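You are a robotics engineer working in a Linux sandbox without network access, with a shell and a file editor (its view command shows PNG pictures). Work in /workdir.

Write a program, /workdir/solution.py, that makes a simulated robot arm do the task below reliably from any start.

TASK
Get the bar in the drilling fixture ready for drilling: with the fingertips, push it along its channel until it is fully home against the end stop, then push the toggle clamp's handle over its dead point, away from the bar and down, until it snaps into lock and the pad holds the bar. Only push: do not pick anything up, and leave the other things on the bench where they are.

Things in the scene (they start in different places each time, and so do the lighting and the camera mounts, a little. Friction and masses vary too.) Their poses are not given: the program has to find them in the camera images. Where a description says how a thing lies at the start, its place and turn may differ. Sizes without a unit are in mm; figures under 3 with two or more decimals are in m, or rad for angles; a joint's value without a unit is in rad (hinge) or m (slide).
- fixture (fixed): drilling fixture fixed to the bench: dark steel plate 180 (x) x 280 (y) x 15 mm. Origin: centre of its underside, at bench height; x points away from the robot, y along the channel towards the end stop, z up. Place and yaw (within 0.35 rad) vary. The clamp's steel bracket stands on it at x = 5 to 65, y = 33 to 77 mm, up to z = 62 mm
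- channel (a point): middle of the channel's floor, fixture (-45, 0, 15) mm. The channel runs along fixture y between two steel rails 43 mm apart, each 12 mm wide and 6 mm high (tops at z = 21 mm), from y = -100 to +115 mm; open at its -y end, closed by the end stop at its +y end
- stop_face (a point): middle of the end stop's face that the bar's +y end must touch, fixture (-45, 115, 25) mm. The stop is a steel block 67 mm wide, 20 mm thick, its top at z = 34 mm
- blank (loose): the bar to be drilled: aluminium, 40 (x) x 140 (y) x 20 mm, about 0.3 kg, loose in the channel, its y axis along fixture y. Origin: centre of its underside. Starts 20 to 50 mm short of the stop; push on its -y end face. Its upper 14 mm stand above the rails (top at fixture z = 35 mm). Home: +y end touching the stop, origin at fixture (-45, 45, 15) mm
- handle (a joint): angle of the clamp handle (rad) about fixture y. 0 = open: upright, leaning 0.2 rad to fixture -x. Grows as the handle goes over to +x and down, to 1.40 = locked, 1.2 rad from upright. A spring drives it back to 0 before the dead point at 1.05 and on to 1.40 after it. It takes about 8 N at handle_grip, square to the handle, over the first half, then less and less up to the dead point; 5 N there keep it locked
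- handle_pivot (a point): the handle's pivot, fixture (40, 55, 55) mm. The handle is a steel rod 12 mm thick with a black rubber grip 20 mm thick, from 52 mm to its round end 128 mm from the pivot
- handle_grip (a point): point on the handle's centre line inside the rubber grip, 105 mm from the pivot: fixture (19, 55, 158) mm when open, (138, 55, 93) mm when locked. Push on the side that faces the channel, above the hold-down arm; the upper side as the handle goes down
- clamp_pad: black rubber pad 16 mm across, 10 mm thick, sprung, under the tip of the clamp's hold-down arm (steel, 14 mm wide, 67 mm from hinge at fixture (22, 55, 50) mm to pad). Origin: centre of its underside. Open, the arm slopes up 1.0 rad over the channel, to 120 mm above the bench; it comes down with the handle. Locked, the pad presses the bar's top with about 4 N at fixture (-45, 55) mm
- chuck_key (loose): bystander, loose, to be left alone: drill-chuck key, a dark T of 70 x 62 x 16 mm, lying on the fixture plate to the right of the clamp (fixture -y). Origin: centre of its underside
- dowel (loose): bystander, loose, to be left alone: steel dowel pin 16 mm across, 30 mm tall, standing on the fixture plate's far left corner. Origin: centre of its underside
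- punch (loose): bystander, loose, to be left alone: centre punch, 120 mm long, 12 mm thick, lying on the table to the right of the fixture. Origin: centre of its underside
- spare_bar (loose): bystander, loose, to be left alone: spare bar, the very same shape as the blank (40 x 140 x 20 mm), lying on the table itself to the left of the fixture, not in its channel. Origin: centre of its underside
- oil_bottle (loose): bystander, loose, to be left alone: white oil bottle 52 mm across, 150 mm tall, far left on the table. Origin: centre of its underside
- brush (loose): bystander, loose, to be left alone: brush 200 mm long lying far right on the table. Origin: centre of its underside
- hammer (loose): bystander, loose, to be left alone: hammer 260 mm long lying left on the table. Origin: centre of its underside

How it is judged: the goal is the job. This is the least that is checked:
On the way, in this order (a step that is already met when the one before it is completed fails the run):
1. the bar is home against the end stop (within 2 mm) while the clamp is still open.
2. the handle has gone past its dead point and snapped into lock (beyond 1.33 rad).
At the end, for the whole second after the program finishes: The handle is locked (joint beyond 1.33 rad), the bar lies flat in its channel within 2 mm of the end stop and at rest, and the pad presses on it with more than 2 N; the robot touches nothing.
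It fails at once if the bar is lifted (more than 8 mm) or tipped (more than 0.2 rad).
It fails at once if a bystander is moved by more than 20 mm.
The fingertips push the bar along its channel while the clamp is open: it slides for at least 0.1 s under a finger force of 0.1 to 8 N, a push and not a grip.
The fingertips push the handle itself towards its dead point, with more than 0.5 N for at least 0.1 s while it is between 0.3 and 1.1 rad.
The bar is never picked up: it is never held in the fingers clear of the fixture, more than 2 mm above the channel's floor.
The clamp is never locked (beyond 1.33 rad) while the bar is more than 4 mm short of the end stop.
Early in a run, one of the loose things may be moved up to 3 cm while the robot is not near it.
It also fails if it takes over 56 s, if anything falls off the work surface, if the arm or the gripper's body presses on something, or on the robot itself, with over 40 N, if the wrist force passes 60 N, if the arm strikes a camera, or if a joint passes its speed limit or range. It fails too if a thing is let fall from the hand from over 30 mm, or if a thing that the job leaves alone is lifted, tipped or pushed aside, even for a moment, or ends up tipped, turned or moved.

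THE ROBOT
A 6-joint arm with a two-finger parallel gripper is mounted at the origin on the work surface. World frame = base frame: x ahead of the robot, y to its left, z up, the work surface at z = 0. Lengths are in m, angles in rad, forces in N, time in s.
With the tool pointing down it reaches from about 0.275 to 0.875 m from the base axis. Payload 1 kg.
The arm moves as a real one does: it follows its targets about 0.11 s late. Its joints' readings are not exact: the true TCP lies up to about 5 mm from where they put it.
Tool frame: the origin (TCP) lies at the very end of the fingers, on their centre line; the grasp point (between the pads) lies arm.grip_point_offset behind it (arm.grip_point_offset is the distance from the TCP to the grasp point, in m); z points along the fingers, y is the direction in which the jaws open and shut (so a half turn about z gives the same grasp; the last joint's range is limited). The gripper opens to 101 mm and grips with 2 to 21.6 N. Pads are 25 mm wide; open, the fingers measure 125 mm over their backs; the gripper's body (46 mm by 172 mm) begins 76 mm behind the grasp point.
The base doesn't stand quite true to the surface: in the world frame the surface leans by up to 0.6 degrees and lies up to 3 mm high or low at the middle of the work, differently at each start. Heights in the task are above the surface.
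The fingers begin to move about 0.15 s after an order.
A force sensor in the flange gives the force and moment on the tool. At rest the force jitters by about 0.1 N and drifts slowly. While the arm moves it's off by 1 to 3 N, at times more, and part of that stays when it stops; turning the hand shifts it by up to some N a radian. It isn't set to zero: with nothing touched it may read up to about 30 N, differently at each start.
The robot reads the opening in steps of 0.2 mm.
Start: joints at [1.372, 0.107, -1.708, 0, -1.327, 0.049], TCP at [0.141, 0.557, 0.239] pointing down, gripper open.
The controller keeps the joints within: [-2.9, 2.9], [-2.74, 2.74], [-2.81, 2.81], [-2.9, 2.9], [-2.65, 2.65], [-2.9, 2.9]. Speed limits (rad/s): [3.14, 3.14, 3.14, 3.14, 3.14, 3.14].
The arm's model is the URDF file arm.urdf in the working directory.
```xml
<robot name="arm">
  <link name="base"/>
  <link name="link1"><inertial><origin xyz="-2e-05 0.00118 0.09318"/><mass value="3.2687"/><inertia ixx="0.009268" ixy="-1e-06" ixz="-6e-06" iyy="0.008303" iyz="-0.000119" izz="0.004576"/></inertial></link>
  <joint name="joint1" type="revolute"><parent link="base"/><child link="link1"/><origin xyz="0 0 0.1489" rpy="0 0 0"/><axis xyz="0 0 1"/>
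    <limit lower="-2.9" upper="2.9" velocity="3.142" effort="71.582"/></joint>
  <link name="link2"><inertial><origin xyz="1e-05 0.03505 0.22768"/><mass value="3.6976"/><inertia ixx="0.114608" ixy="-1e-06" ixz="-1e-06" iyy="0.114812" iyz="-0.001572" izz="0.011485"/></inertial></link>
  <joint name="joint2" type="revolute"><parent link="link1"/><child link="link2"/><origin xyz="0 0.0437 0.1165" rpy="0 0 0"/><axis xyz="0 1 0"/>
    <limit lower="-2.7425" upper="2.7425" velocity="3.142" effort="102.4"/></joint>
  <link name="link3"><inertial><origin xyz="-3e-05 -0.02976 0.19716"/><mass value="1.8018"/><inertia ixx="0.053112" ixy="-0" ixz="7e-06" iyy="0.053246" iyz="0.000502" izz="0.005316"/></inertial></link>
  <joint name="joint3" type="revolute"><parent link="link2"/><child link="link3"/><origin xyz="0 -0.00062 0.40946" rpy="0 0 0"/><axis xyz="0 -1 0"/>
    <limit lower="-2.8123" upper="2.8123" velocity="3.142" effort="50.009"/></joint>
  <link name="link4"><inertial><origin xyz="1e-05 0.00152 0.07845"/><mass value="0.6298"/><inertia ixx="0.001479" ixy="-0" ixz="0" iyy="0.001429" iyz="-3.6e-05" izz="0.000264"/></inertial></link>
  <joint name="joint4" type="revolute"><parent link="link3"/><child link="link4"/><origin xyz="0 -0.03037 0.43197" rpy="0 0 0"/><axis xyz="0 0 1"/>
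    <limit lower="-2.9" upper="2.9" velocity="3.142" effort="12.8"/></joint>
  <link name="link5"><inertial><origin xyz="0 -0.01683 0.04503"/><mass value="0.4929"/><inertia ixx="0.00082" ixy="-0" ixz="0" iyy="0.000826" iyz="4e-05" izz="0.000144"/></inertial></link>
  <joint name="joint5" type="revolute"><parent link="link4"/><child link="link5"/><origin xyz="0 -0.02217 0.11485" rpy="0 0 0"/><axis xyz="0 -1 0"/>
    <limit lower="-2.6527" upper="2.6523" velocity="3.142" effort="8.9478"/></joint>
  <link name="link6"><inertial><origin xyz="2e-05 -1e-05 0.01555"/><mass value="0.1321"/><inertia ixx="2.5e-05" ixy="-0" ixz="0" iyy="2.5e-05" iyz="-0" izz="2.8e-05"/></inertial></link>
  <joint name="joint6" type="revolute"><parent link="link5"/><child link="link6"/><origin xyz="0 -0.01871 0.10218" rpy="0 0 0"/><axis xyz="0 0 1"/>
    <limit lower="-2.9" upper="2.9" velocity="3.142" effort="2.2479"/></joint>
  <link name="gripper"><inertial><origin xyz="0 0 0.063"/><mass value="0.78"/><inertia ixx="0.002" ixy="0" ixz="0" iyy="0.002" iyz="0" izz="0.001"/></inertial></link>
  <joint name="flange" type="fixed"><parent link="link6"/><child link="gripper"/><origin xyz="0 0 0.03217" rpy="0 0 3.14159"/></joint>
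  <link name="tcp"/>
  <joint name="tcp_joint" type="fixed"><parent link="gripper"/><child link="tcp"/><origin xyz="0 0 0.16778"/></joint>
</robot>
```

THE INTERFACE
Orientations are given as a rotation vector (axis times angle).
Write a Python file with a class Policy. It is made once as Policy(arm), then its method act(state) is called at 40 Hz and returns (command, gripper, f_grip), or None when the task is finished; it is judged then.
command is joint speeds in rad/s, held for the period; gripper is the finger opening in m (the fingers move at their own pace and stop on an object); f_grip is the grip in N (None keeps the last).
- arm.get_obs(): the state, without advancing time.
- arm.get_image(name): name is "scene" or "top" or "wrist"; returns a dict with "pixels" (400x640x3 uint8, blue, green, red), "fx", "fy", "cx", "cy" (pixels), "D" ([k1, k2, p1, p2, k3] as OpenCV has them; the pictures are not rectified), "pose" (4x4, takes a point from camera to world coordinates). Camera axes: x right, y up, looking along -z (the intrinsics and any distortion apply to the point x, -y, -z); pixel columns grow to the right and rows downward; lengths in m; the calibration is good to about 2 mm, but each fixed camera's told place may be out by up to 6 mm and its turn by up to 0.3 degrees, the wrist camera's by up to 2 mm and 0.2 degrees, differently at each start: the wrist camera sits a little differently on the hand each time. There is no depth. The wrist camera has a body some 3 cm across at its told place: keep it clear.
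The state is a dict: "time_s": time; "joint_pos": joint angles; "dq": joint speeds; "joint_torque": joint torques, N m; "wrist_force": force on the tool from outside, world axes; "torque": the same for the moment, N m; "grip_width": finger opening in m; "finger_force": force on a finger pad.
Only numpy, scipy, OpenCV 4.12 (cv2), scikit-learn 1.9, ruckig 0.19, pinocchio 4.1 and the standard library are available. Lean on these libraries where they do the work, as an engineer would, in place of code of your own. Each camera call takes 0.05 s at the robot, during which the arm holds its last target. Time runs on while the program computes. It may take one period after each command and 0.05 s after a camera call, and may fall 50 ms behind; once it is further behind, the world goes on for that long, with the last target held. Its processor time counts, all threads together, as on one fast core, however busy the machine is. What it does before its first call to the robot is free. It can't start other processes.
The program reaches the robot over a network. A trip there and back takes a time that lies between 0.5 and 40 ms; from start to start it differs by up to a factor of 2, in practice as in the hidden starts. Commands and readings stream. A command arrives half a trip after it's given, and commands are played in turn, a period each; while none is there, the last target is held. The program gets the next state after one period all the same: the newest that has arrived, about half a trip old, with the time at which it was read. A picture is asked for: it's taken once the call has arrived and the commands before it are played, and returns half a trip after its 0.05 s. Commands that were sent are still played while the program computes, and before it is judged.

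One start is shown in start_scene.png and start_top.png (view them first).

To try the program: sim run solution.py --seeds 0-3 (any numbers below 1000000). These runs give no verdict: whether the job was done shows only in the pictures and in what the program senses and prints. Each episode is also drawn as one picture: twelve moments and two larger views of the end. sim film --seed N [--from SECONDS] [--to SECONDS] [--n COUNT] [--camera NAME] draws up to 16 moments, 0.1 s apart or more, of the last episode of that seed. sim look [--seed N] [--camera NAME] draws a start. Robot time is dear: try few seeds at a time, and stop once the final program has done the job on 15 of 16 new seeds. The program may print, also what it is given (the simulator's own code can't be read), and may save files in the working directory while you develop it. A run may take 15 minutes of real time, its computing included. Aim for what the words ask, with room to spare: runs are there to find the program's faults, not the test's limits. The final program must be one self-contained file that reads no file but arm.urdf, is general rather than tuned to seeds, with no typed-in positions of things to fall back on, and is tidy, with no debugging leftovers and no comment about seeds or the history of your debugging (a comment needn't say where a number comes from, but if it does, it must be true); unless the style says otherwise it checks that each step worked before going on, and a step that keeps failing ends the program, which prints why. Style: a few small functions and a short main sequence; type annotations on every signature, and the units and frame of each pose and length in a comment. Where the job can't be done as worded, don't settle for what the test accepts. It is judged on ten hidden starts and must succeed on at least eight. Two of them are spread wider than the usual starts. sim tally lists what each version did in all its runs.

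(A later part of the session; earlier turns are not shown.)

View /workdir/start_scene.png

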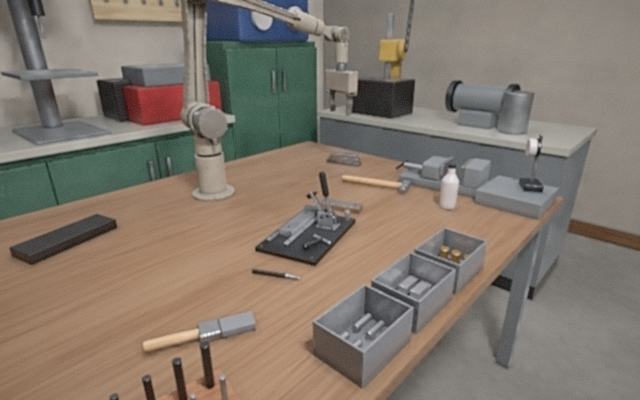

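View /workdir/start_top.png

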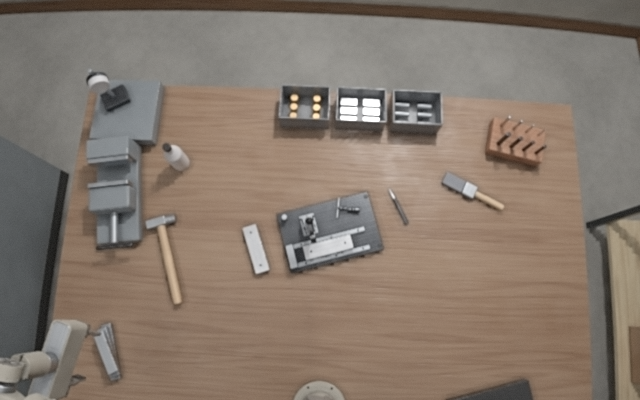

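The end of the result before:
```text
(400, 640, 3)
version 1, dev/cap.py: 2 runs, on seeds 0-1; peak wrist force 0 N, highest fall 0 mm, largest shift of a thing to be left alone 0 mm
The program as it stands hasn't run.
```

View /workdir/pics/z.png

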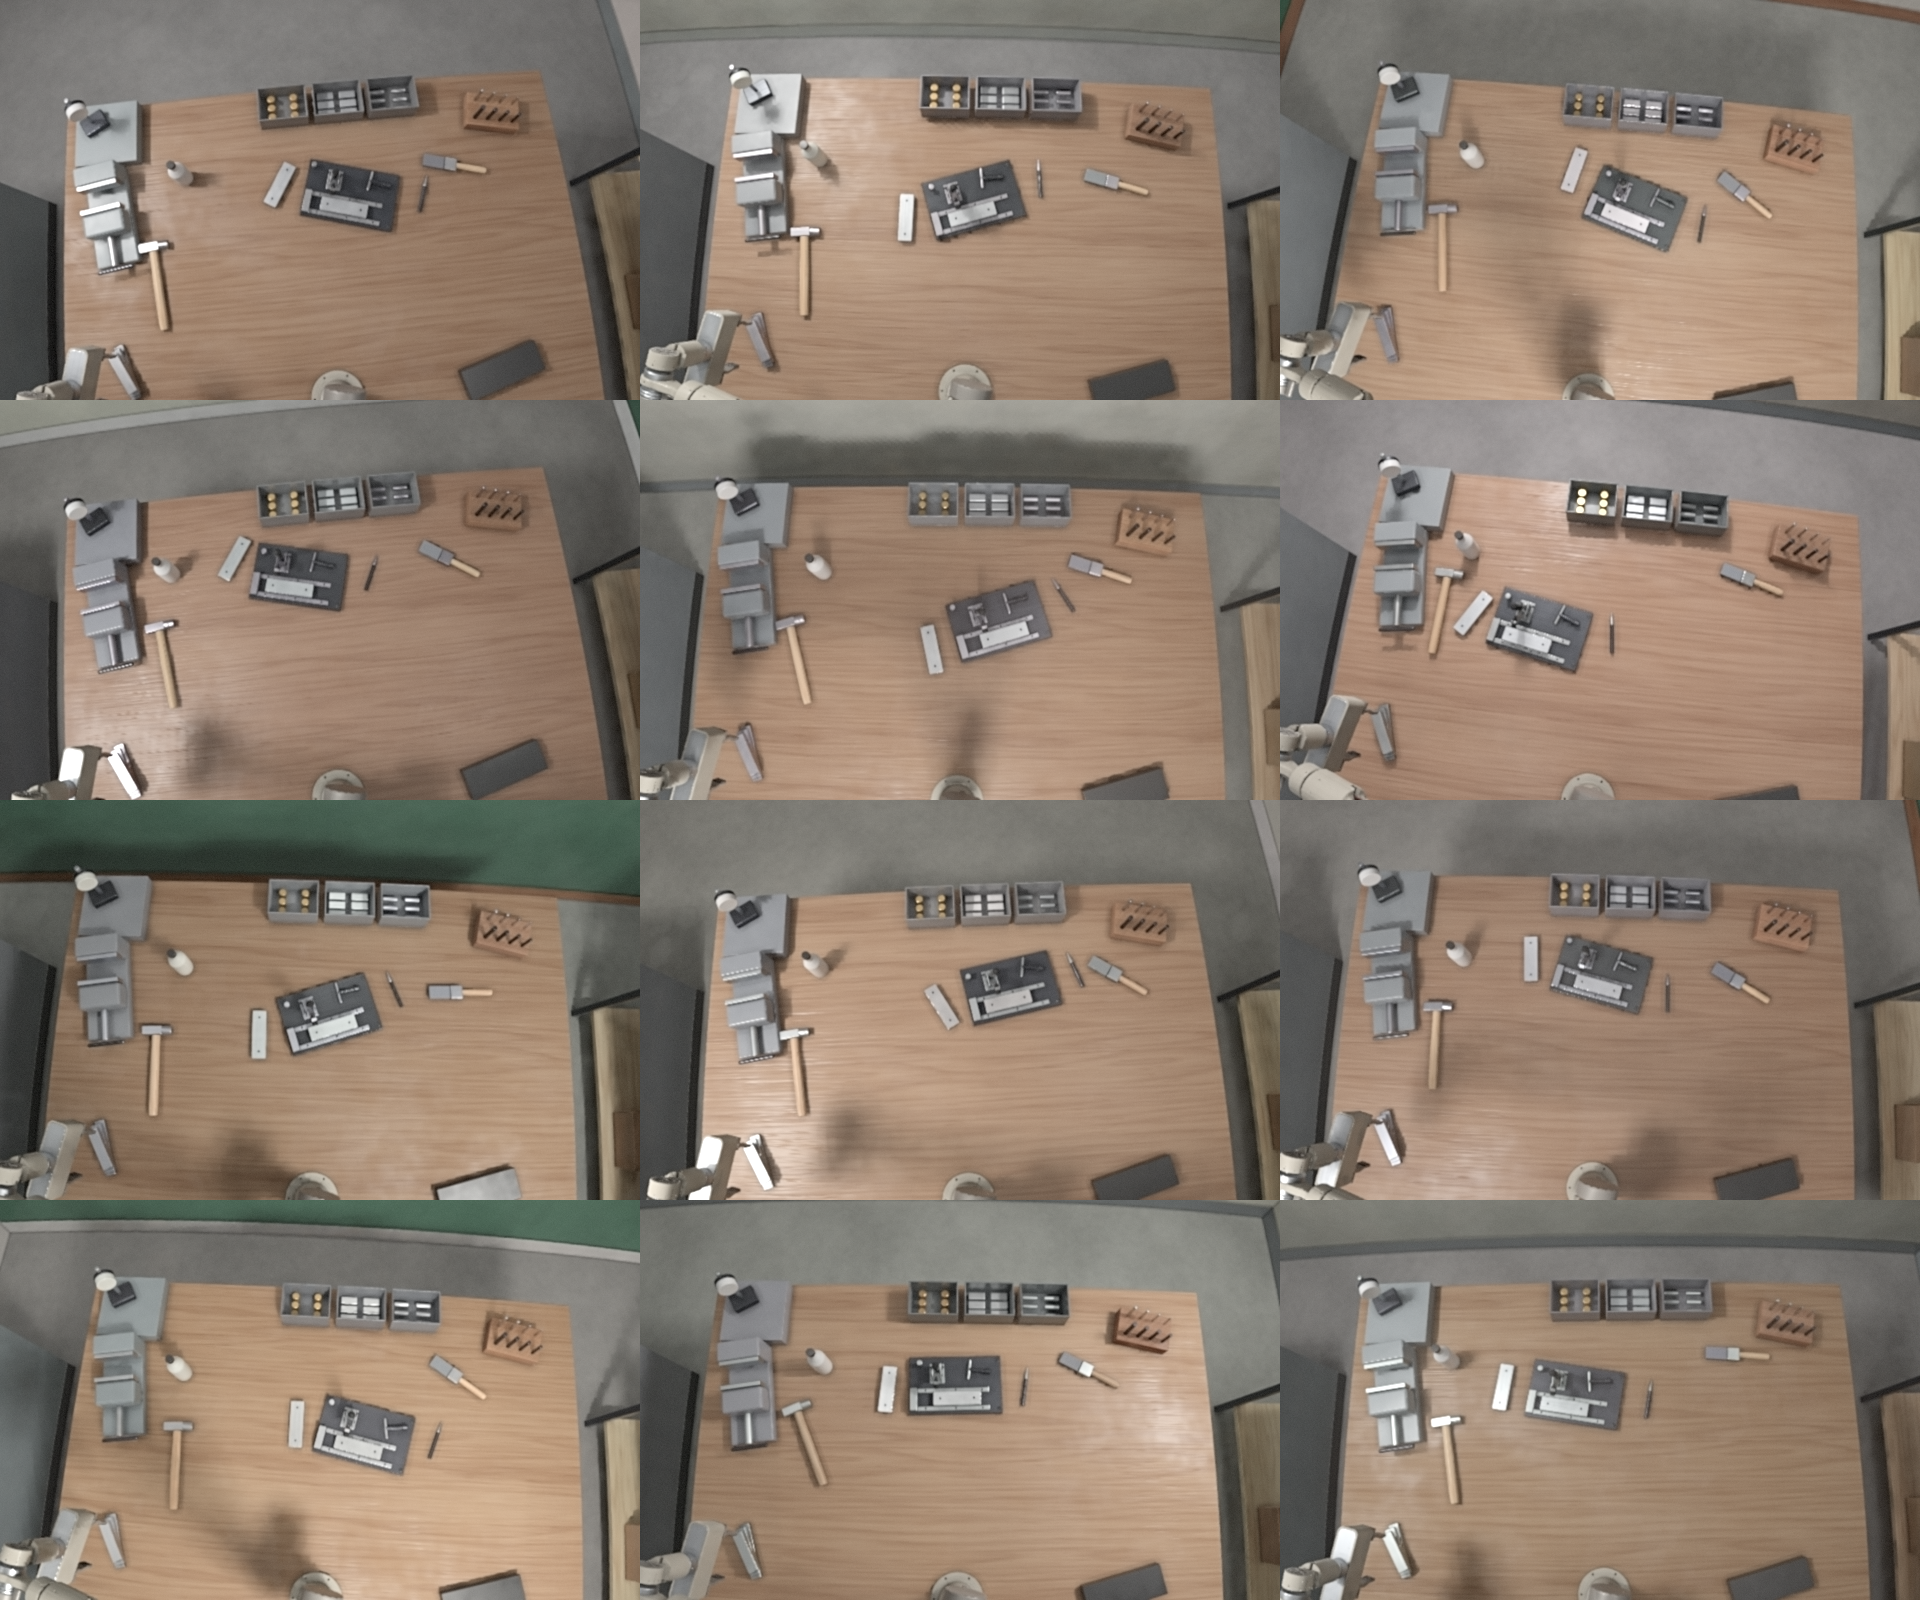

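```bash
cd /workdir; cat > dev/base.py <<'E'
import cv2, numpy as np, pinocchio as pin, pickle, time
from ruckig import InputParameter, Ruckig, Trajectory
from scipy.spatial.transform import Rotation
cv2.setNumThreads(1)
DT=0.025
def pose(p,rv=(0,0,0)):
    T=np.eye(4);T[:3,:3]=Rotation.from_rotvec(rv).as_matrix();T[:3,3]=p;return T
def project(im,P):
    c=(P-im['pose'][:3,3])@im['pose'][:3,:3]*(1,-1,-1)
    xy=c[...,:2]/c[...,2:]
    r2=(xy**2).sum(-1,keepdims=True);k=im['D']
    xy=xy*(1+r2*(k[0]+r2*(k[1]+r2*k[4])))
    return xy*(im['fx'],im['fy'])+(im['cx'],im['cy'])
def sample(a,uv):
    return cv2.remap(a,uv.astype(np.float32),None,cv2.INTER_LINEAR,borderMode=cv2.BORDER_REPLICATE)
def coarse(im):
    c=0.005
    X,Y=np.meshgrid(np.arange(0.15,1.0,c),np.arange(-0.6,0.6,c),indexing='ij')
    b=sample(im['pixels'],project(im,np.dstack([X,Y,np.full_like(X,0.015)]))).astype(np.float32)
    wood=np.clip((b[...,2]-b[...,0])/(b.sum(2)+1)/0.1,0,1)
    lum=np.log(b.mean(2)+10)
    u,v=np.meshgrid(np.arange(-36,37)*c,np.arange(-36,37)*c,indexing='ij')
    best=(-9,)
    for yaw in np.arange(-0.6,0.61,0.04):
        x=u*np.cos(yaw)+v*np.sin(yaw);y=-u*np.sin(yaw)+v*np.cos(yaw)
        plate=(abs(x)<.09)&(abs(y)<.14);ring=(abs(x)<.11)&(abs(y)<.16)&~plate
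        k=(ring/ring.sum()-plate/plate.sum()).astype(np.float32)
        ch=(abs(x+.045)<.033)&(y>-.1)&(y<.135);rest=plate&~ch
        k2=(ch/ch.sum()-rest/rest.sum()).astype(np.float32)
        s=cv2.filter2D(wood,-1,k)+0.5*np.clip(cv2.filter2D(lum,-1,k2),-.6,.6)
        i=np.unravel_index(s.argmax(),s.shape)
        if s[i]>best[0]:best=(s[i],X[i],Y[i],yaw)
    return best
def tool(F,p,tilt=0,turn=-np.pi/2):
    return F@pose(p,(0,-tilt,0))@pose((0,0,0),(0,0,turn))@pose((0,0,0),(np.pi,0,0))
class Robot:
    def __init__(s,arm):
        s.arm=arm;s.m=pin.buildModelFromUrdf('arm.urdf');s.d=s.m.createData();s.f=s.m.getFrameId('tcp');s.grip=0.1
    def fk(s,q):
        pin.framesForwardKinematics(s.m,s.d,q);return s.d.oMf[s.f].homogeneous.copy()
    def ik(s,T,q):
        for _ in range(100):
            e=pin.log6(pin.SE3(np.linalg.inv(s.fk(q))@T)).vector
            if np.linalg.norm(e)<1e-6:return q
            J=pin.computeFrameJacobian(s.m,s.d,q,s.f)
            d=np.linalg.solve(J.T@J+1e-6*np.eye(6),J.T@e);q=q+d*min(1,.3/abs(d).max())
        raise RuntimeError('ik')
    def step(s,q):
        v=(q-s.q)/DT;s.q=q;yield v,s.grip,None
    def wait(s,t):
        for _ in range(round(t/DT)):yield from s.step(s.q)
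    def movej(s,T):
        i=InputParameter(6);i.current_position=s.q;i.target_position=s.ik(T,s.q)
        i.max_velocity=[1.2]*6;i.max_acceleration=[2.5]*6;i.max_jerk=[12]*6
        tr=Trajectory(6);Ruckig(6).calculate(i,tr)
        for t in np.arange(DT,tr.duration+DT,DT):yield from s.step(np.array(tr.at_time(min(t,tr.duration))[0]))
E
cat dev/base.py - > dev/cap2.py <<'E'
class Policy:
    def __init__(s,arm):
        s.r=Robot(arm);s.g=s.main();s.log=[]
    def main(s):
        r=s.r;r.q=r.st['joint_pos'].copy();D={}
        D['top']=r.arm.get_image('top');t=time.process_time();b=coarse(D['top']);print(b,time.process_time()-t);D['coarse']=b
        F=pose((b[1],b[2],0),(0,0,b[3]))
        yield from r.movej(r.fk(r.q)@pose((0,0,-.04)))
        for n,(p,turn,g) in enumerate([((-.03,0,.25),0,.1),((0,.0,.25),-np.pi/2,.1),((-.045,-.1,.13),-np.pi/2,0)]):
            r.grip=g
            yield from r.movej(tool(F,p,0,turn));yield from r.wait(.6)
            D['w%d'%n]=r.arm.get_image('wrist');print(r.st['time_s'],r.st['joint_pos']-r.q,(r.fk(r.st['joint_pos'])-r.fk(r.q))[:3,3],r.st['wrist_force'])
        D['scene']=r.arm.get_image('scene');D['log']=s.log
        pickle.dump(D,open('data/v_%d.pkl'%(time.time()*1000),'wb'))
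    def act(s,st):
        s.r.st=st;c=next(s.g,None);s.log.append((st,s.r.q));return c
E
sim run dev/cap2.py --seeds 0-3; python - <<'E'
import pickle,glob,cv2,numpy as np
D=[pickle.load(open(f,'rb')) for f in sorted(glob.glob('data/v_*'))]
cv2.imwrite('pics/z.png',np.vstack([np.hstack([d[k]['pixels'] for k in('w0','w1','w2')]) for d in D]))
cv2.imwrite('pics/z2.png',np.hstack([cv2.resize(d['scene']['pixels'][40:290,220:420],None,fx=4,fy=4,interpolation=cv2.INTER_CUBIC) for d in D[:2]]))
E
```

View /workdir/pics/z.png

View /workdir/pics/z2.png

```text
seed 0: ran (8.67 s, 0.05 s of it while the program computed)
  peaks (forces smoothed over 0.04 s; joint_speed as a share of its limit): {'wrist_N': 1.69, 'joint_speed': 0.38}
  printed:
    (np.float32(1.1443876), np.float64(0.6150000000000004), np.float64(0.025000000000000577), np.float64(-0.03999999999999948)) 0.15981064899999997
    3.075 [ 9.72590878e-04 -9.44783955e-03 -1.22621046e-04 -2.39282556e-03
     -2.01667221e-04  1.03877389e-05] [ 6.82607508e-05 -1.30675871e-04  5.55695211e-03] [ 12.47669196  -3.07921986 -11.4098313 ]
    5.7333 [ 7.43132580e-05 -9.01316108e-03 -2.02418375e-04 -2.38623119e-03
     -1.43918189e-04  6.16161198e-05] [ 6.57208117e-05 -6.55873674e-04  5.52943746e-03] [  1.57369666 -14.14324887 -10.62925689]
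    7.2583 [ 1.65373553e-04 -1.03578409e-02  3.85749484e-04 -2.58981593e-03
      1.04964386e-04 -1.46183366e-05] [ 0.00160516 -0.00074059  0.00620134] [  1.5677238  -13.54556268 -10.8933086 ]
seed 1: ran (8.46 s)
  peaks (forces smoothed over 0.04 s; joint_speed as a share of its limit): {'wrist_N': 1.57, 'joint_speed': 0.38}
  printed:
    (np.float32(1.089796), np.float64(0.49500000000000033), np.float64(0.10000000000000064), np.float64(0.2800000000000008)) 0.15560644499999998
    2.875 [ 3.28677780e-04 -9.56582952e-03  1.45858856e-02 -2.67254744e-03
      1.14155677e-04 -2.41207554e-05] [0.00615213 0.00094331 0.01253543] [-6.46607012 -6.48549612 -3.39802823]
    5.525 [ 2.40238158e-05 -8.98729487e-03  1.42260707e-02 -2.58595862e-03
      1.16578163e-04  4.25522997e-06] [0.00607413 0.00080999 0.01231743] [-9.71897007  2.03193377 -2.51443989]
    7.0583 [ 1.65274760e-04 -9.76888497e-03  1.54375005e-02 -2.75493287e-03
      5.68982705e-04 -5.28111586e-05] [ 0.00981845 -0.00026294  0.01250091] [-9.18698633  1.80498539 -3.20836218]
seed 2: ran (8.79 s)
  peaks (forces smoothed over 0.04 s; joint_speed as a share of its limit): {'wrist_N': 1.73, 'joint_speed': 0.38}
  printed:
    (np.float32(1.1663234), np.float64(0.5850000000000004), np.float64(-0.09999999999999953), np.float64(-0.31999999999999973)) 0.17417870199999996
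    3.175 [ 8.76800153e-04  2.18790283e-04  1.42910154e-02 -2.47998634e-03
     -5.36054353e-04 -1.11552580e-05] [ 0.00582195 -0.00088388  0.00763514] [-3.63799822 -3.71183881 -9.50196388]
    5.8333 [ 6.74960032e-05  5.46121046e-04  1.42032153e-02 -2.46809138e-03
     -5.11670027e-04  3.54751478e-05] [ 0.005657   -0.00138523  0.00739495] [-5.30504186  0.06652684 -8.67456025]
    7.3833 [ 7.50837324e-05 -4.18647820e-04  1.46920850e-02 -2.62135101e-03
     -2.10711954e-04 -4.20350648e-05] [ 0.00742739 -0.00290052  0.00760585] [-5.05878658  0.06046868 -9.40012778]
seed 3: ran (8.66 s)
  peaks (forces smoothed over 0.04 s; joint_speed as a share of its limit): {'wrist_N': 1.74, 'joint_speed': 0.38}
  printed:
    (np.float32(1.1193852), np.float64(0.5550000000000004), np.float64(-0.014999999999999458), np.float64(0.2800000000000008)) 0.15770337899999998
    3.075 [ 7.94360364e-04 -3.25850104e-04  1.43734777e-02 -2.44199555e-03
      6.63548705e-05 -4.10971885e-05] [ 0.00611955 -0.00023948  0.0079751 ] [ 3.5037189  -2.64318296  0.31043097]
    5.75 [ 2.58897478e-04  8.11281854e-04  1.42621004e-02 -2.44538078e-03
      1.01910038e-04  1.44459810e-05] [ 0.00606186 -0.00043112  0.00728888] [ 1.56209905 -3.33964633 -0.04707491]
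    7.2583 [ 3.89819401e-04 -7.43684372e-05  1.49520236e-02 -2.47680553e-03
      3.34834799e-04 -3.78467499e-05] [ 0.00798652 -0.00186741  0.00755516] [ 1.39587676 -4.14144067 -0.30251204]
seed 0 drawn, picture: /workdir/pics/film_6_0.png
seed 1 drawn, picture: /workdir/pics/film_6_1.png
seed 2 drawn, picture: /workdir/pics/film_6_2.png
seed 3 drawn, picture: /workdir/pics/film_6_3.png
4 run
```

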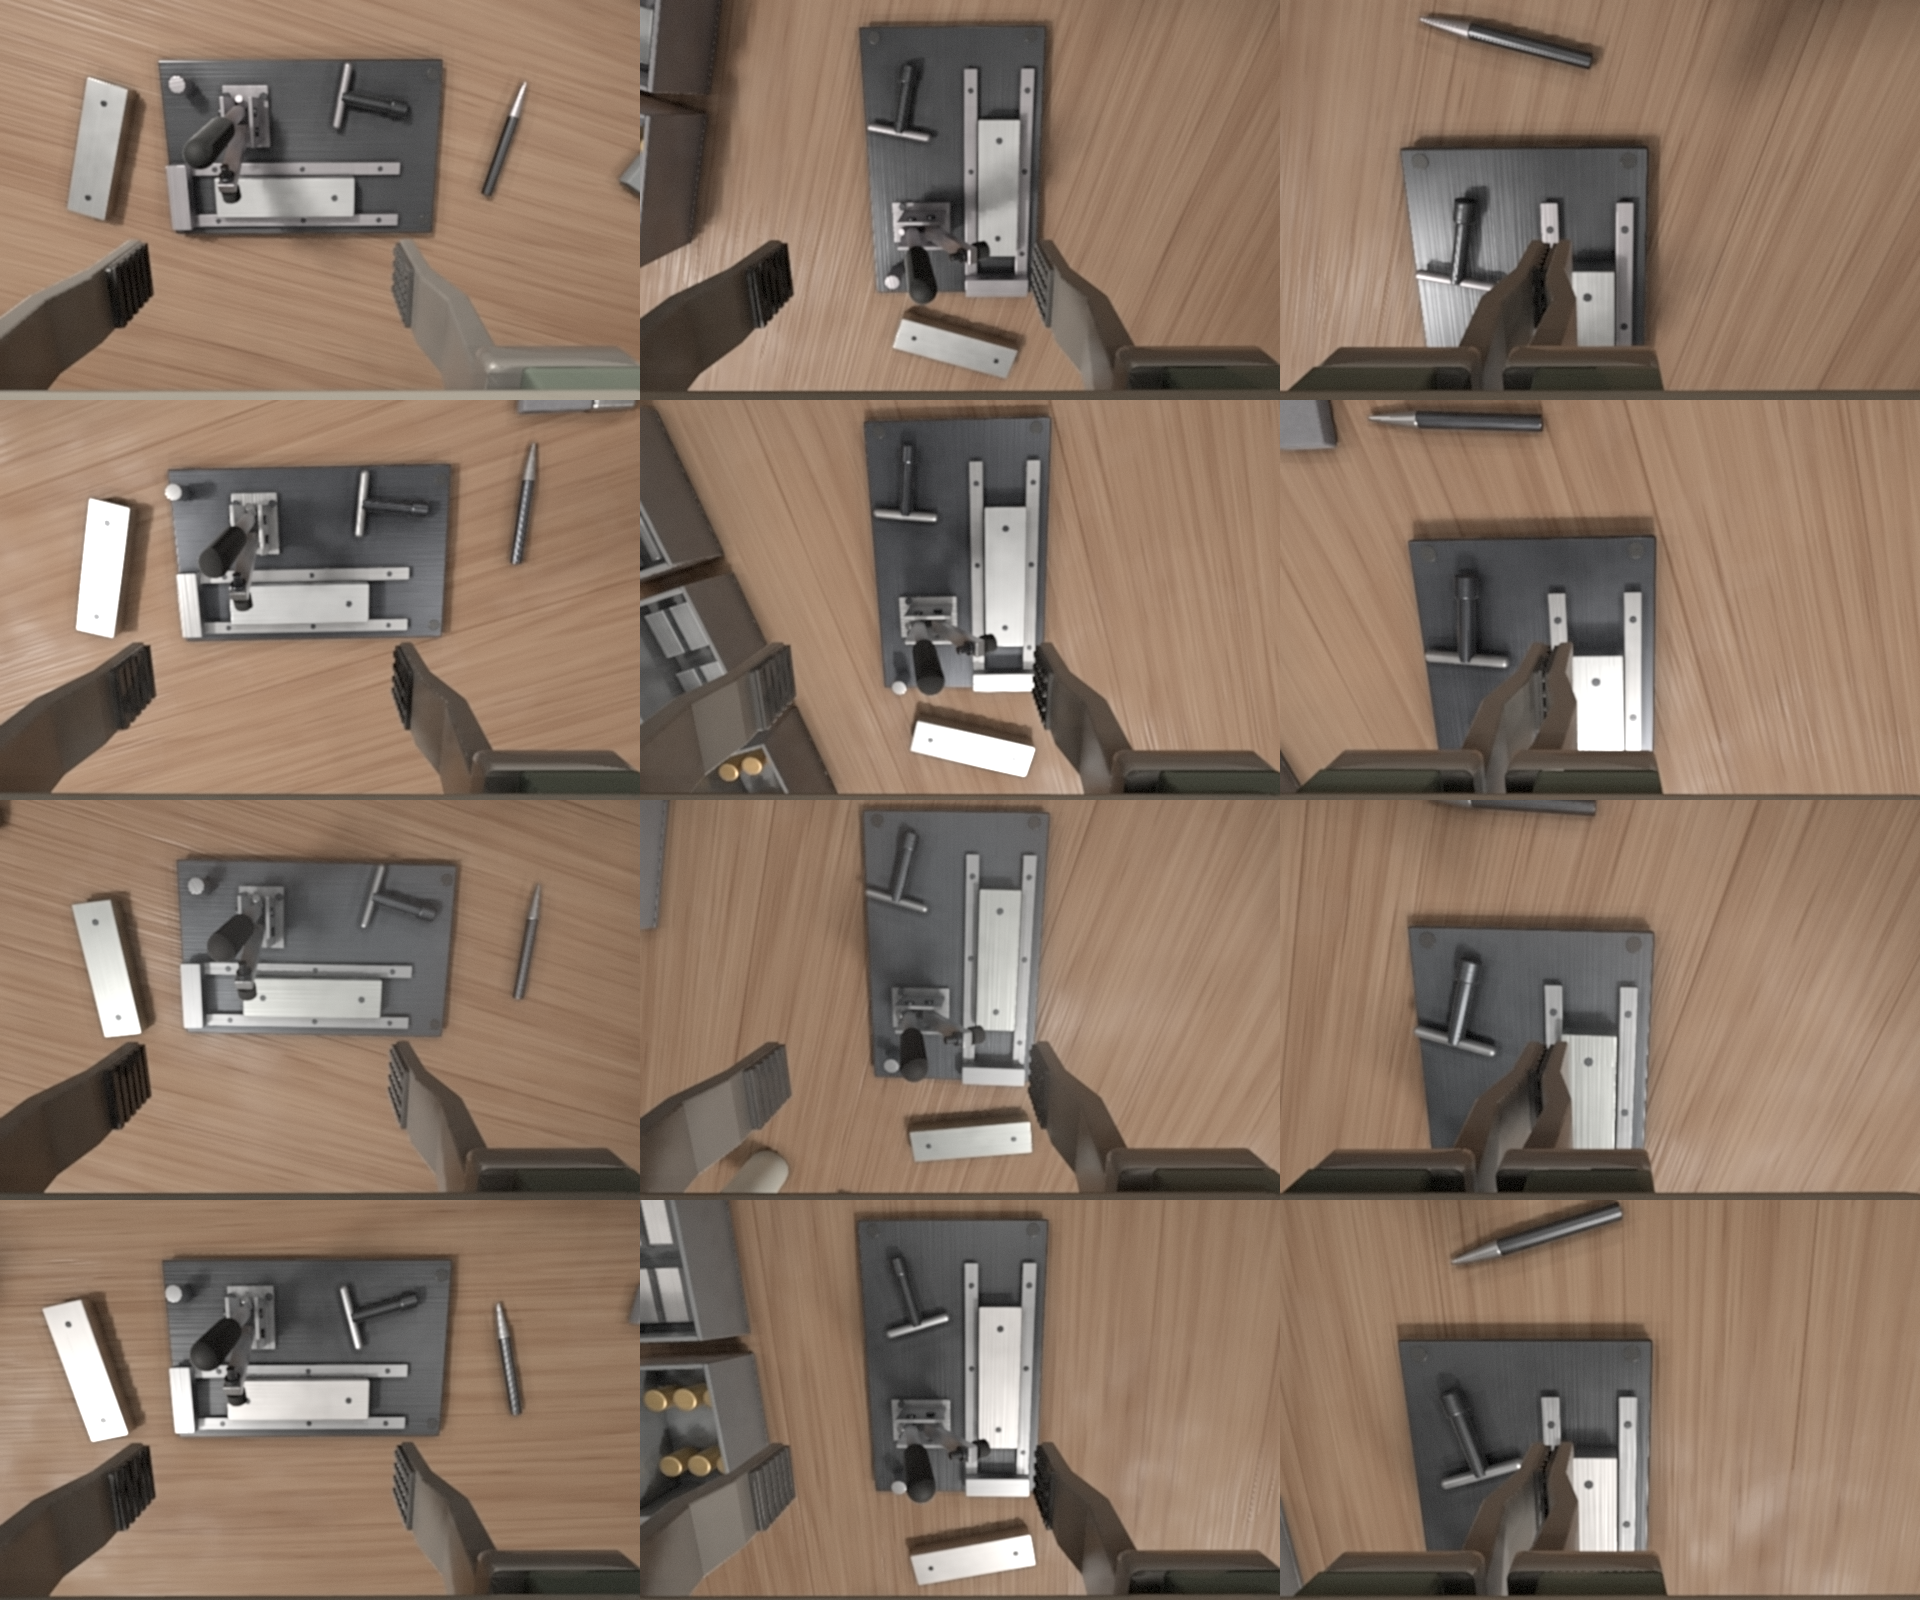

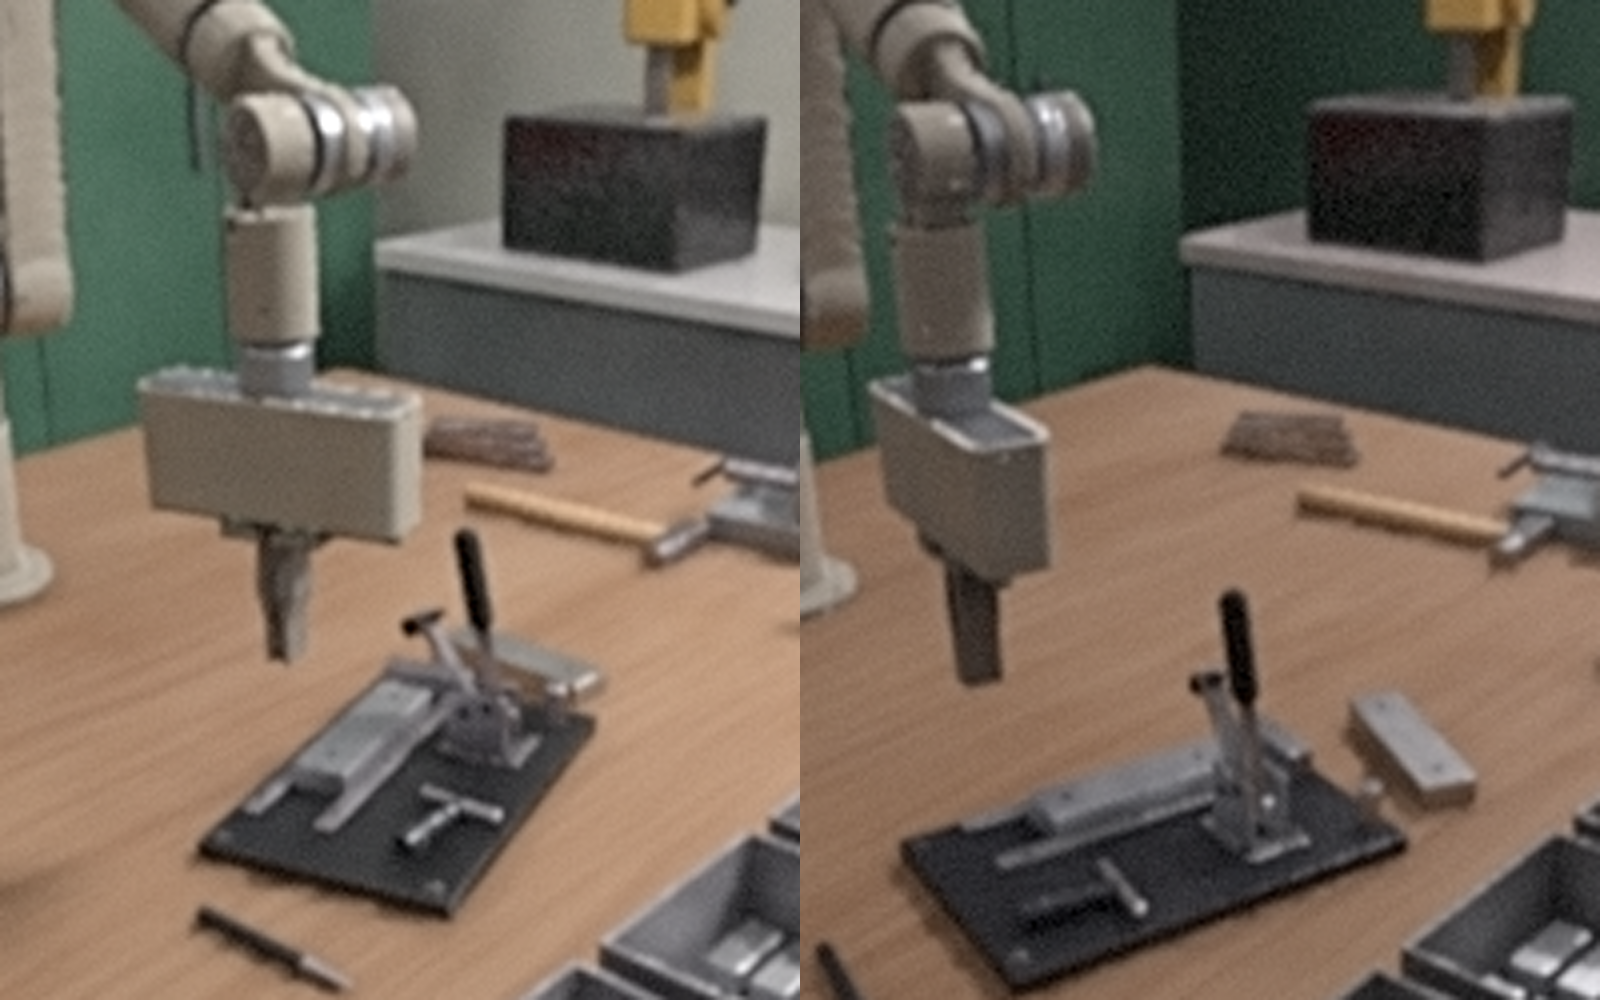

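```bash
cd /workdir; python - <<'E'
import pickle,glob,cv2,numpy as np
np.set_printoptions(precision=4,suppress=True,linewidth=200)
D=[pickle.load(open(f,'rb')) for f in sorted(glob.glob('data/v_*'))]
for d in D[1:2]:
  for st,q in d['log'][::5]: print('%.3f'%st['time_s'],st['joint_pos']-q,st['dq'].round(2),st['wrist_force'].round(1),st['grip_width'],st['finger_force'])
cv2.imwrite('pics/z.png',np.vstack([np.hstack([cv2.resize(d['w0']['pixels'][40:260,140:480],None,fx=2.8,fy=2.8,interpolation=cv2.INTER_CUBIC) for d in D[i:i+2]]) for i in (0,2)]))
E
```

View /workdir/pics/z.png

```text
0.000 [ 0.  0. -0.  0.  0. -0.] [ 0.  0. -0.  0.  0. -0.] [-0.3 -2.1 -9.3] 0.100788 0.0
0.175 [ 0.      0.004  -0.0067  0.0001  0.0066 -0.    ] [ 0.   -0.01  0.    0.   -0.01  0.  ] [-0.4 -2.7 -9.3] 0.100788 0.0
0.300 [ 0.0001  0.0075 -0.0169 -0.0004  0.0237 -0.    ] [-0.   -0.04  0.16 -0.01 -0.13 -0.  ] [ -0.7  -2.9 -11.3] 0.100122 0.0
0.425 [ 0.0002  0.0052 -0.0092 -0.0018  0.0286 -0.    ] [ 0.   -0.06  0.21 -0.01 -0.24 -0.  ] [ -1.1  -3.  -10.6] 0.0999 0.0
0.550 [ 0.0002  0.0043  0.0022 -0.0021  0.0125 -0.    ] [ 0.   -0.04  0.14  0.   -0.16 -0.  ] [-0.3 -2.1 -9. ] 0.0999 0.0
0.675 [ 0.0005 -0.0002  0.014  -0.0025  0.001  -0.0003] [ 0.   -0.02  0.04 -0.   -0.03  0.  ] [-0.4 -2.  -9.9] 0.0999 0.0
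0.800 [ 0.0107  0.001   0.0173 -0.0017 -0.0039 -0.0074] [-0.02  0.02 -0.02  0.01 -0.01  0.03] [-0.9 -2.5 -9.4] 0.0999 0.0
0.925 [ 0.0421  0.0011  0.0191 -0.0011 -0.0045 -0.0113] [-0.18 -0.01 -0.01 -0.    0.04  0.08] [-2.  -2.4 -8.8] 0.0999 0.0
1.050 [ 0.0813  0.0016  0.0187 -0.0011 -0.0044 -0.0117] [-0.48 -0.   -0.04 -0.    0.03  0.09] [-1.4 -2.7 -9.3] 0.0999 0.0
1.175 [ 0.1208  0.0019  0.0188 -0.001  -0.004  -0.0118] [-0.79 -0.01 -0.02 -0.    0.04  0.09] [-3.4 -2.8 -9.9] 0.0999 0.0
1.300 [ 0.1476  0.0021  0.0192 -0.0016 -0.0035 -0.0117] [-1.08 -0.   -0.03 -0.01  0.03  0.09] [ -1.3  -4.6 -10.1] 0.0999 0.0
1.425 [ 0.1534  0.0025  0.0193 -0.0027 -0.0033 -0.0116] [-1.2  -0.01 -0.03 -0.01  0.03  0.09] [ -0.5  -4.6 -12.1] 0.0999 0.0
1.550 [ 0.153   0.0025  0.0194 -0.003  -0.0033 -0.0116] [-1.2  -0.01 -0.03 -0.    0.03  0.09] [ -0.4  -1.9 -11.2] 0.0999 0.0
1.675 [ 0.1526  0.0025  0.0194 -0.003  -0.0033 -0.0116] [-1.2  -0.01 -0.03 -0.    0.03  0.09] [ -0.7  -2.6 -10.2] 0.0999 0.0
1.800 [ 0.1525  0.0025  0.0194 -0.003  -0.0033 -0.0116] [-1.2  -0.01 -0.03 -0.    0.03  0.09] [ -2.   -3.1 -10.1] 0.0999 0.0
1.925 [ 0.1519  0.0025  0.0194 -0.003  -0.0033 -0.0116] [-1.2  -0.01 -0.03 -0.    0.03  0.09] [-4.8 -4.2 -9.1] 0.0999 0.0
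2.050 [ 0.1396  0.0024  0.0194 -0.0034 -0.0034 -0.0116] [-1.17 -0.01 -0.03 -0.01  0.03  0.09] [-1.6 -5.1 -9.1] 0.0999 0.0
2.175 [ 0.1061  0.0024  0.0192 -0.0045 -0.0039 -0.0115] [-0.99 -0.01 -0.03 -0.01  0.02  0.09] [-2.4 -2.5 -9.7] 0.0999 0.0
2.300 [ 0.0657  0.0022  0.0189 -0.0047 -0.0045 -0.0114] [-0.69 -0.01 -0.03 -0.    0.02  0.09] [-2.1 -4.8 -9.4] 0.0999 0.0
2.425 [ 0.0265  0.002   0.0186 -0.0047 -0.0048 -0.0112] [-0.37 -0.01 -0.03 -0.    0.03  0.09] [-4.9 -3.2 -9.2] 0.0999 0.0
2.550 [ 0.0025  0.0016  0.017  -0.0042 -0.0033 -0.0043] [-0.09 -0.01 -0.03  0.01  0.03  0.06] [-4.6 -4.3 -9.4] 0.0999 0.0
2.675 [ 0.0001  0.0006  0.0144 -0.0025 -0.0011 -0.0005] [ 0.01 -0.   -0.01  0.01  0.01  0.01] [-4.3 -3.6 -9.4] 0.0999 0.0
2.800 [ 0.0003  0.0002  0.0145 -0.0026 -0.0006 -0.0001] [ 0.01 -0.   -0.    0.    0.    0.  ] [-3.6 -3.3 -9. ] 0.0999 0.0
2.925 [ 0.0007  0.0003  0.0144 -0.0025 -0.0006 -0.    ] [-0.  0. -0. -0.  0. -0.] [-3.9 -3.2 -9.7] 0.0999 0.0
3.050 [ 0.0009  0.0002  0.0145 -0.0024 -0.0005 -0.    ] [-0.  0.  0. -0.  0.  0.] [-3.7 -3.7 -9.4] 0.0999 0.0
3.175 [ 0.0009  0.0002  0.0143 -0.0025 -0.0005 -0.    ] [ 0.  0. -0. -0. -0.  0.] [-3.6 -3.7 -9.5] 0.0999 0.0
3.358 [ 0.0016 -0.0034  0.0105 -0.0025 -0.0001 -0.0064] [-0.    0.    0.   -0.    0.    0.02] [-3.3 -3.8 -9.2] 0.0999 0.0
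3.483 [ 0.0023 -0.0055  0.0073 -0.0024  0.0003 -0.032 ] [-0.    0.05  0.04  0.    0.01  0.15] [-3.9 -3.6 -9.1] 0.0999 0.0
3.608 [ 0.0019 -0.005   0.0075 -0.0025  0.0003 -0.0696] [-0.01  0.04  0.05 -0.    0.    0.43] [-4.3 -3.9 -9.2] 0.0999 0.0
3.733 [ 0.0018 -0.0049  0.0079 -0.0025  0.0003 -0.1092] [-0.    0.04  0.04  0.   -0.    0.73] [-4.8 -3.8 -9.5] 0.0999 0.0
3.858 [ 0.0018 -0.0047  0.0078 -0.0025  0.0003 -0.1402] [-0.    0.04  0.04  0.   -0.    1.02] [-4.5 -3.8 -8.4] 0.0999 0.0
3.983 [ 0.0018 -0.0047  0.0078 -0.0025  0.0003 -0.1515] [-0.    0.04  0.04  0.   -0.    1.17] [-3.9 -2.  -9.8] 0.0999 0.0
4.108 [ 0.0018 -0.0046  0.0078 -0.0025  0.0003 -0.153 ] [-0.    0.04  0.04 -0.   -0.    1.19] [-5.4 -2.7 -9. ] 0.0999 0.0
4.233 [ 0.0018 -0.0046  0.0078 -0.0025  0.0003 -0.1531] [-0.01  0.04  0.04 -0.   -0.01  1.2 ] [-5.5 -2.  -9.3] 0.0999 0.0
4.358 [ 0.0018 -0.0045  0.0078 -0.0025  0.0003 -0.1532] [-0.01  0.04  0.04 -0.   -0.    1.2 ] [-6.2 -2.2 -9.7] 0.0999 0.0
4.483 [ 0.0018 -0.0044  0.0078 -0.0025  0.0003 -0.1532] [-0.01  0.04  0.04 -0.   -0.    1.2 ] [-6.3 -0.9 -9.1] 0.0999 0.0
4.608 [ 0.0018 -0.0043  0.0078 -0.0025  0.0003 -0.1512] [-0.    0.04  0.04 -0.   -0.    1.2 ] [-5.  -2.4 -9.1] 0.0999 0.0
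4.733 [ 0.0018 -0.0043  0.0078 -0.0025  0.0003 -0.1338] [-0.01  0.04  0.04  0.   -0.    1.13] [-4.1 -0.8 -8.2] 0.0999 0.0
4.858 [ 0.0018 -0.0042  0.0078 -0.0025  0.0003 -0.0989] [-0.    0.04  0.04 -0.   -0.    0.89] [ -4.2  -0.6 -10.3] 0.0999 0.0
4.983 [ 0.0018 -0.0042  0.0078 -0.0025  0.0003 -0.0596] [-0.01  0.04  0.04  0.   -0.    0.59] [ -5.   -0.4 -11.1] 0.0999 0.0
5.108 [ 0.0018 -0.0041  0.0079 -0.0025  0.0003 -0.023 ] [-0.01  0.04  0.04 -0.   -0.    0.29] [ -4.6  -1.  -10.2] 0.0999 0.0
5.233 [ 0.0013 -0.0007  0.0118 -0.0025  0.0002 -0.0039] [-0.01  0.03  0.04 -0.    0.    0.07] [-5.1 -0.  -9.5] 0.0999 0.0
5.358 [ 0.0005  0.0006  0.0136 -0.0025 -0.0004 -0.0003] [-0.   -0.    0.01 -0.   -0.    0.01] [-5.4  0.1 -9.3] 0.0999 0.0
5.483 [ 0.0003  0.0005  0.0141 -0.0025 -0.0004  0.    ] [-0.  0.  0.  0.  0.  0.] [-5.5  0.7 -9.3] 0.0999 0.0
5.608 [ 0.0002  0.0006  0.0141 -0.0025 -0.0005  0.    ] [-0. -0. -0. -0.  0. -0.] [-5.3  0.1 -9.4] 0.0999 0.0
5.733 [ 0.0001  0.0005  0.0142 -0.0025 -0.0005  0.    ] [-0.  0.  0.  0.  0.  0.] [-5.3  0.2 -9. ] 0.0999 0.0
5.908 [ 0.0003  0.0008  0.0145 -0.0025 -0.0007  0.0003] [-0. -0.  0. -0. -0.  0.] [-5.1  0.4 -8.8] 0.0999 0.0
6.033 [ 0.0104  0.0041  0.0249 -0.0022 -0.0109  0.0102] [-0.02 -0.01 -0.01  0.01  0.02 -0.04] [-5.5  0.9 -8.9] 0.0999 0.0
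6.158 [ 0.0315  0.0032  0.0578 -0.0019 -0.0374  0.0293] [-0.17 -0.05 -0.17 -0.01  0.2  -0.18] [-4.3  1.5 -8.2] 0.087912 0.0
6.283 [ 0.0366  0.0025  0.0849 -0.0031 -0.0575  0.0361] [-0.29 -0.02 -0.47 -0.    0.4  -0.27] [-4.6 -0.6 -8.6] 0.070374 0.0
6.408 [ 0.0362  0.0041  0.0873 -0.003  -0.0618  0.037 ] [-0.29 -0.02 -0.58  0.    0.48 -0.29] [ -5.   -0.6 -10.2] 0.052614 0.0
6.533 [ 0.0337  0.0048  0.067  -0.0029 -0.0502  0.035 ] [-0.29 -0.02 -0.52  0.    0.44 -0.29] [-1.4 -0.9 -9.5] 0.034632 0.0
6.658 [ 0.0161  0.0056  0.0322 -0.0032 -0.0228  0.0188] [-0.23 -0.02 -0.28 -0.    0.25 -0.21] [ -6.1  -2.1 -11.8] 0.016872 0.0
6.783 [ 0.0006  0.0023  0.0159 -0.0033 -0.0045  0.0034] [-0.04 -0.04 -0.02  0.    0.07 -0.06] [ -4.6  -0.8 -10.4] 0.00222 0.0
6.908 [-0.0001 -0.001   0.0169 -0.0031  0.0001  0.0003] [ 0.   -0.01 -0.01  0.01 -0.01 -0.01] [-4.6  0.3 -9.3] 0.000444 0.0
7.033 [-0.0003 -0.0003  0.0154 -0.0027 -0.0004 -0.    ] [ 0.   -0.01 -0.    0.   -0.01  0.  ] [-5.  -0.2 -9.5] 0.000444 0.0
7.158 [-0.0001 -0.0008  0.0159 -0.0028  0.0001 -0.    ] [ 0.    0.   -0.01 -0.    0.    0.  ] [-4.9 -0.1 -9.1] 0.000444 0.0
7.283 [ 0.0001 -0.0005  0.0147 -0.0026 -0.0003 -0.0001] [ 0.  0. -0.  0.  0. -0.] [-5.8 -0.1 -9.2] 0.000444 0.0
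```

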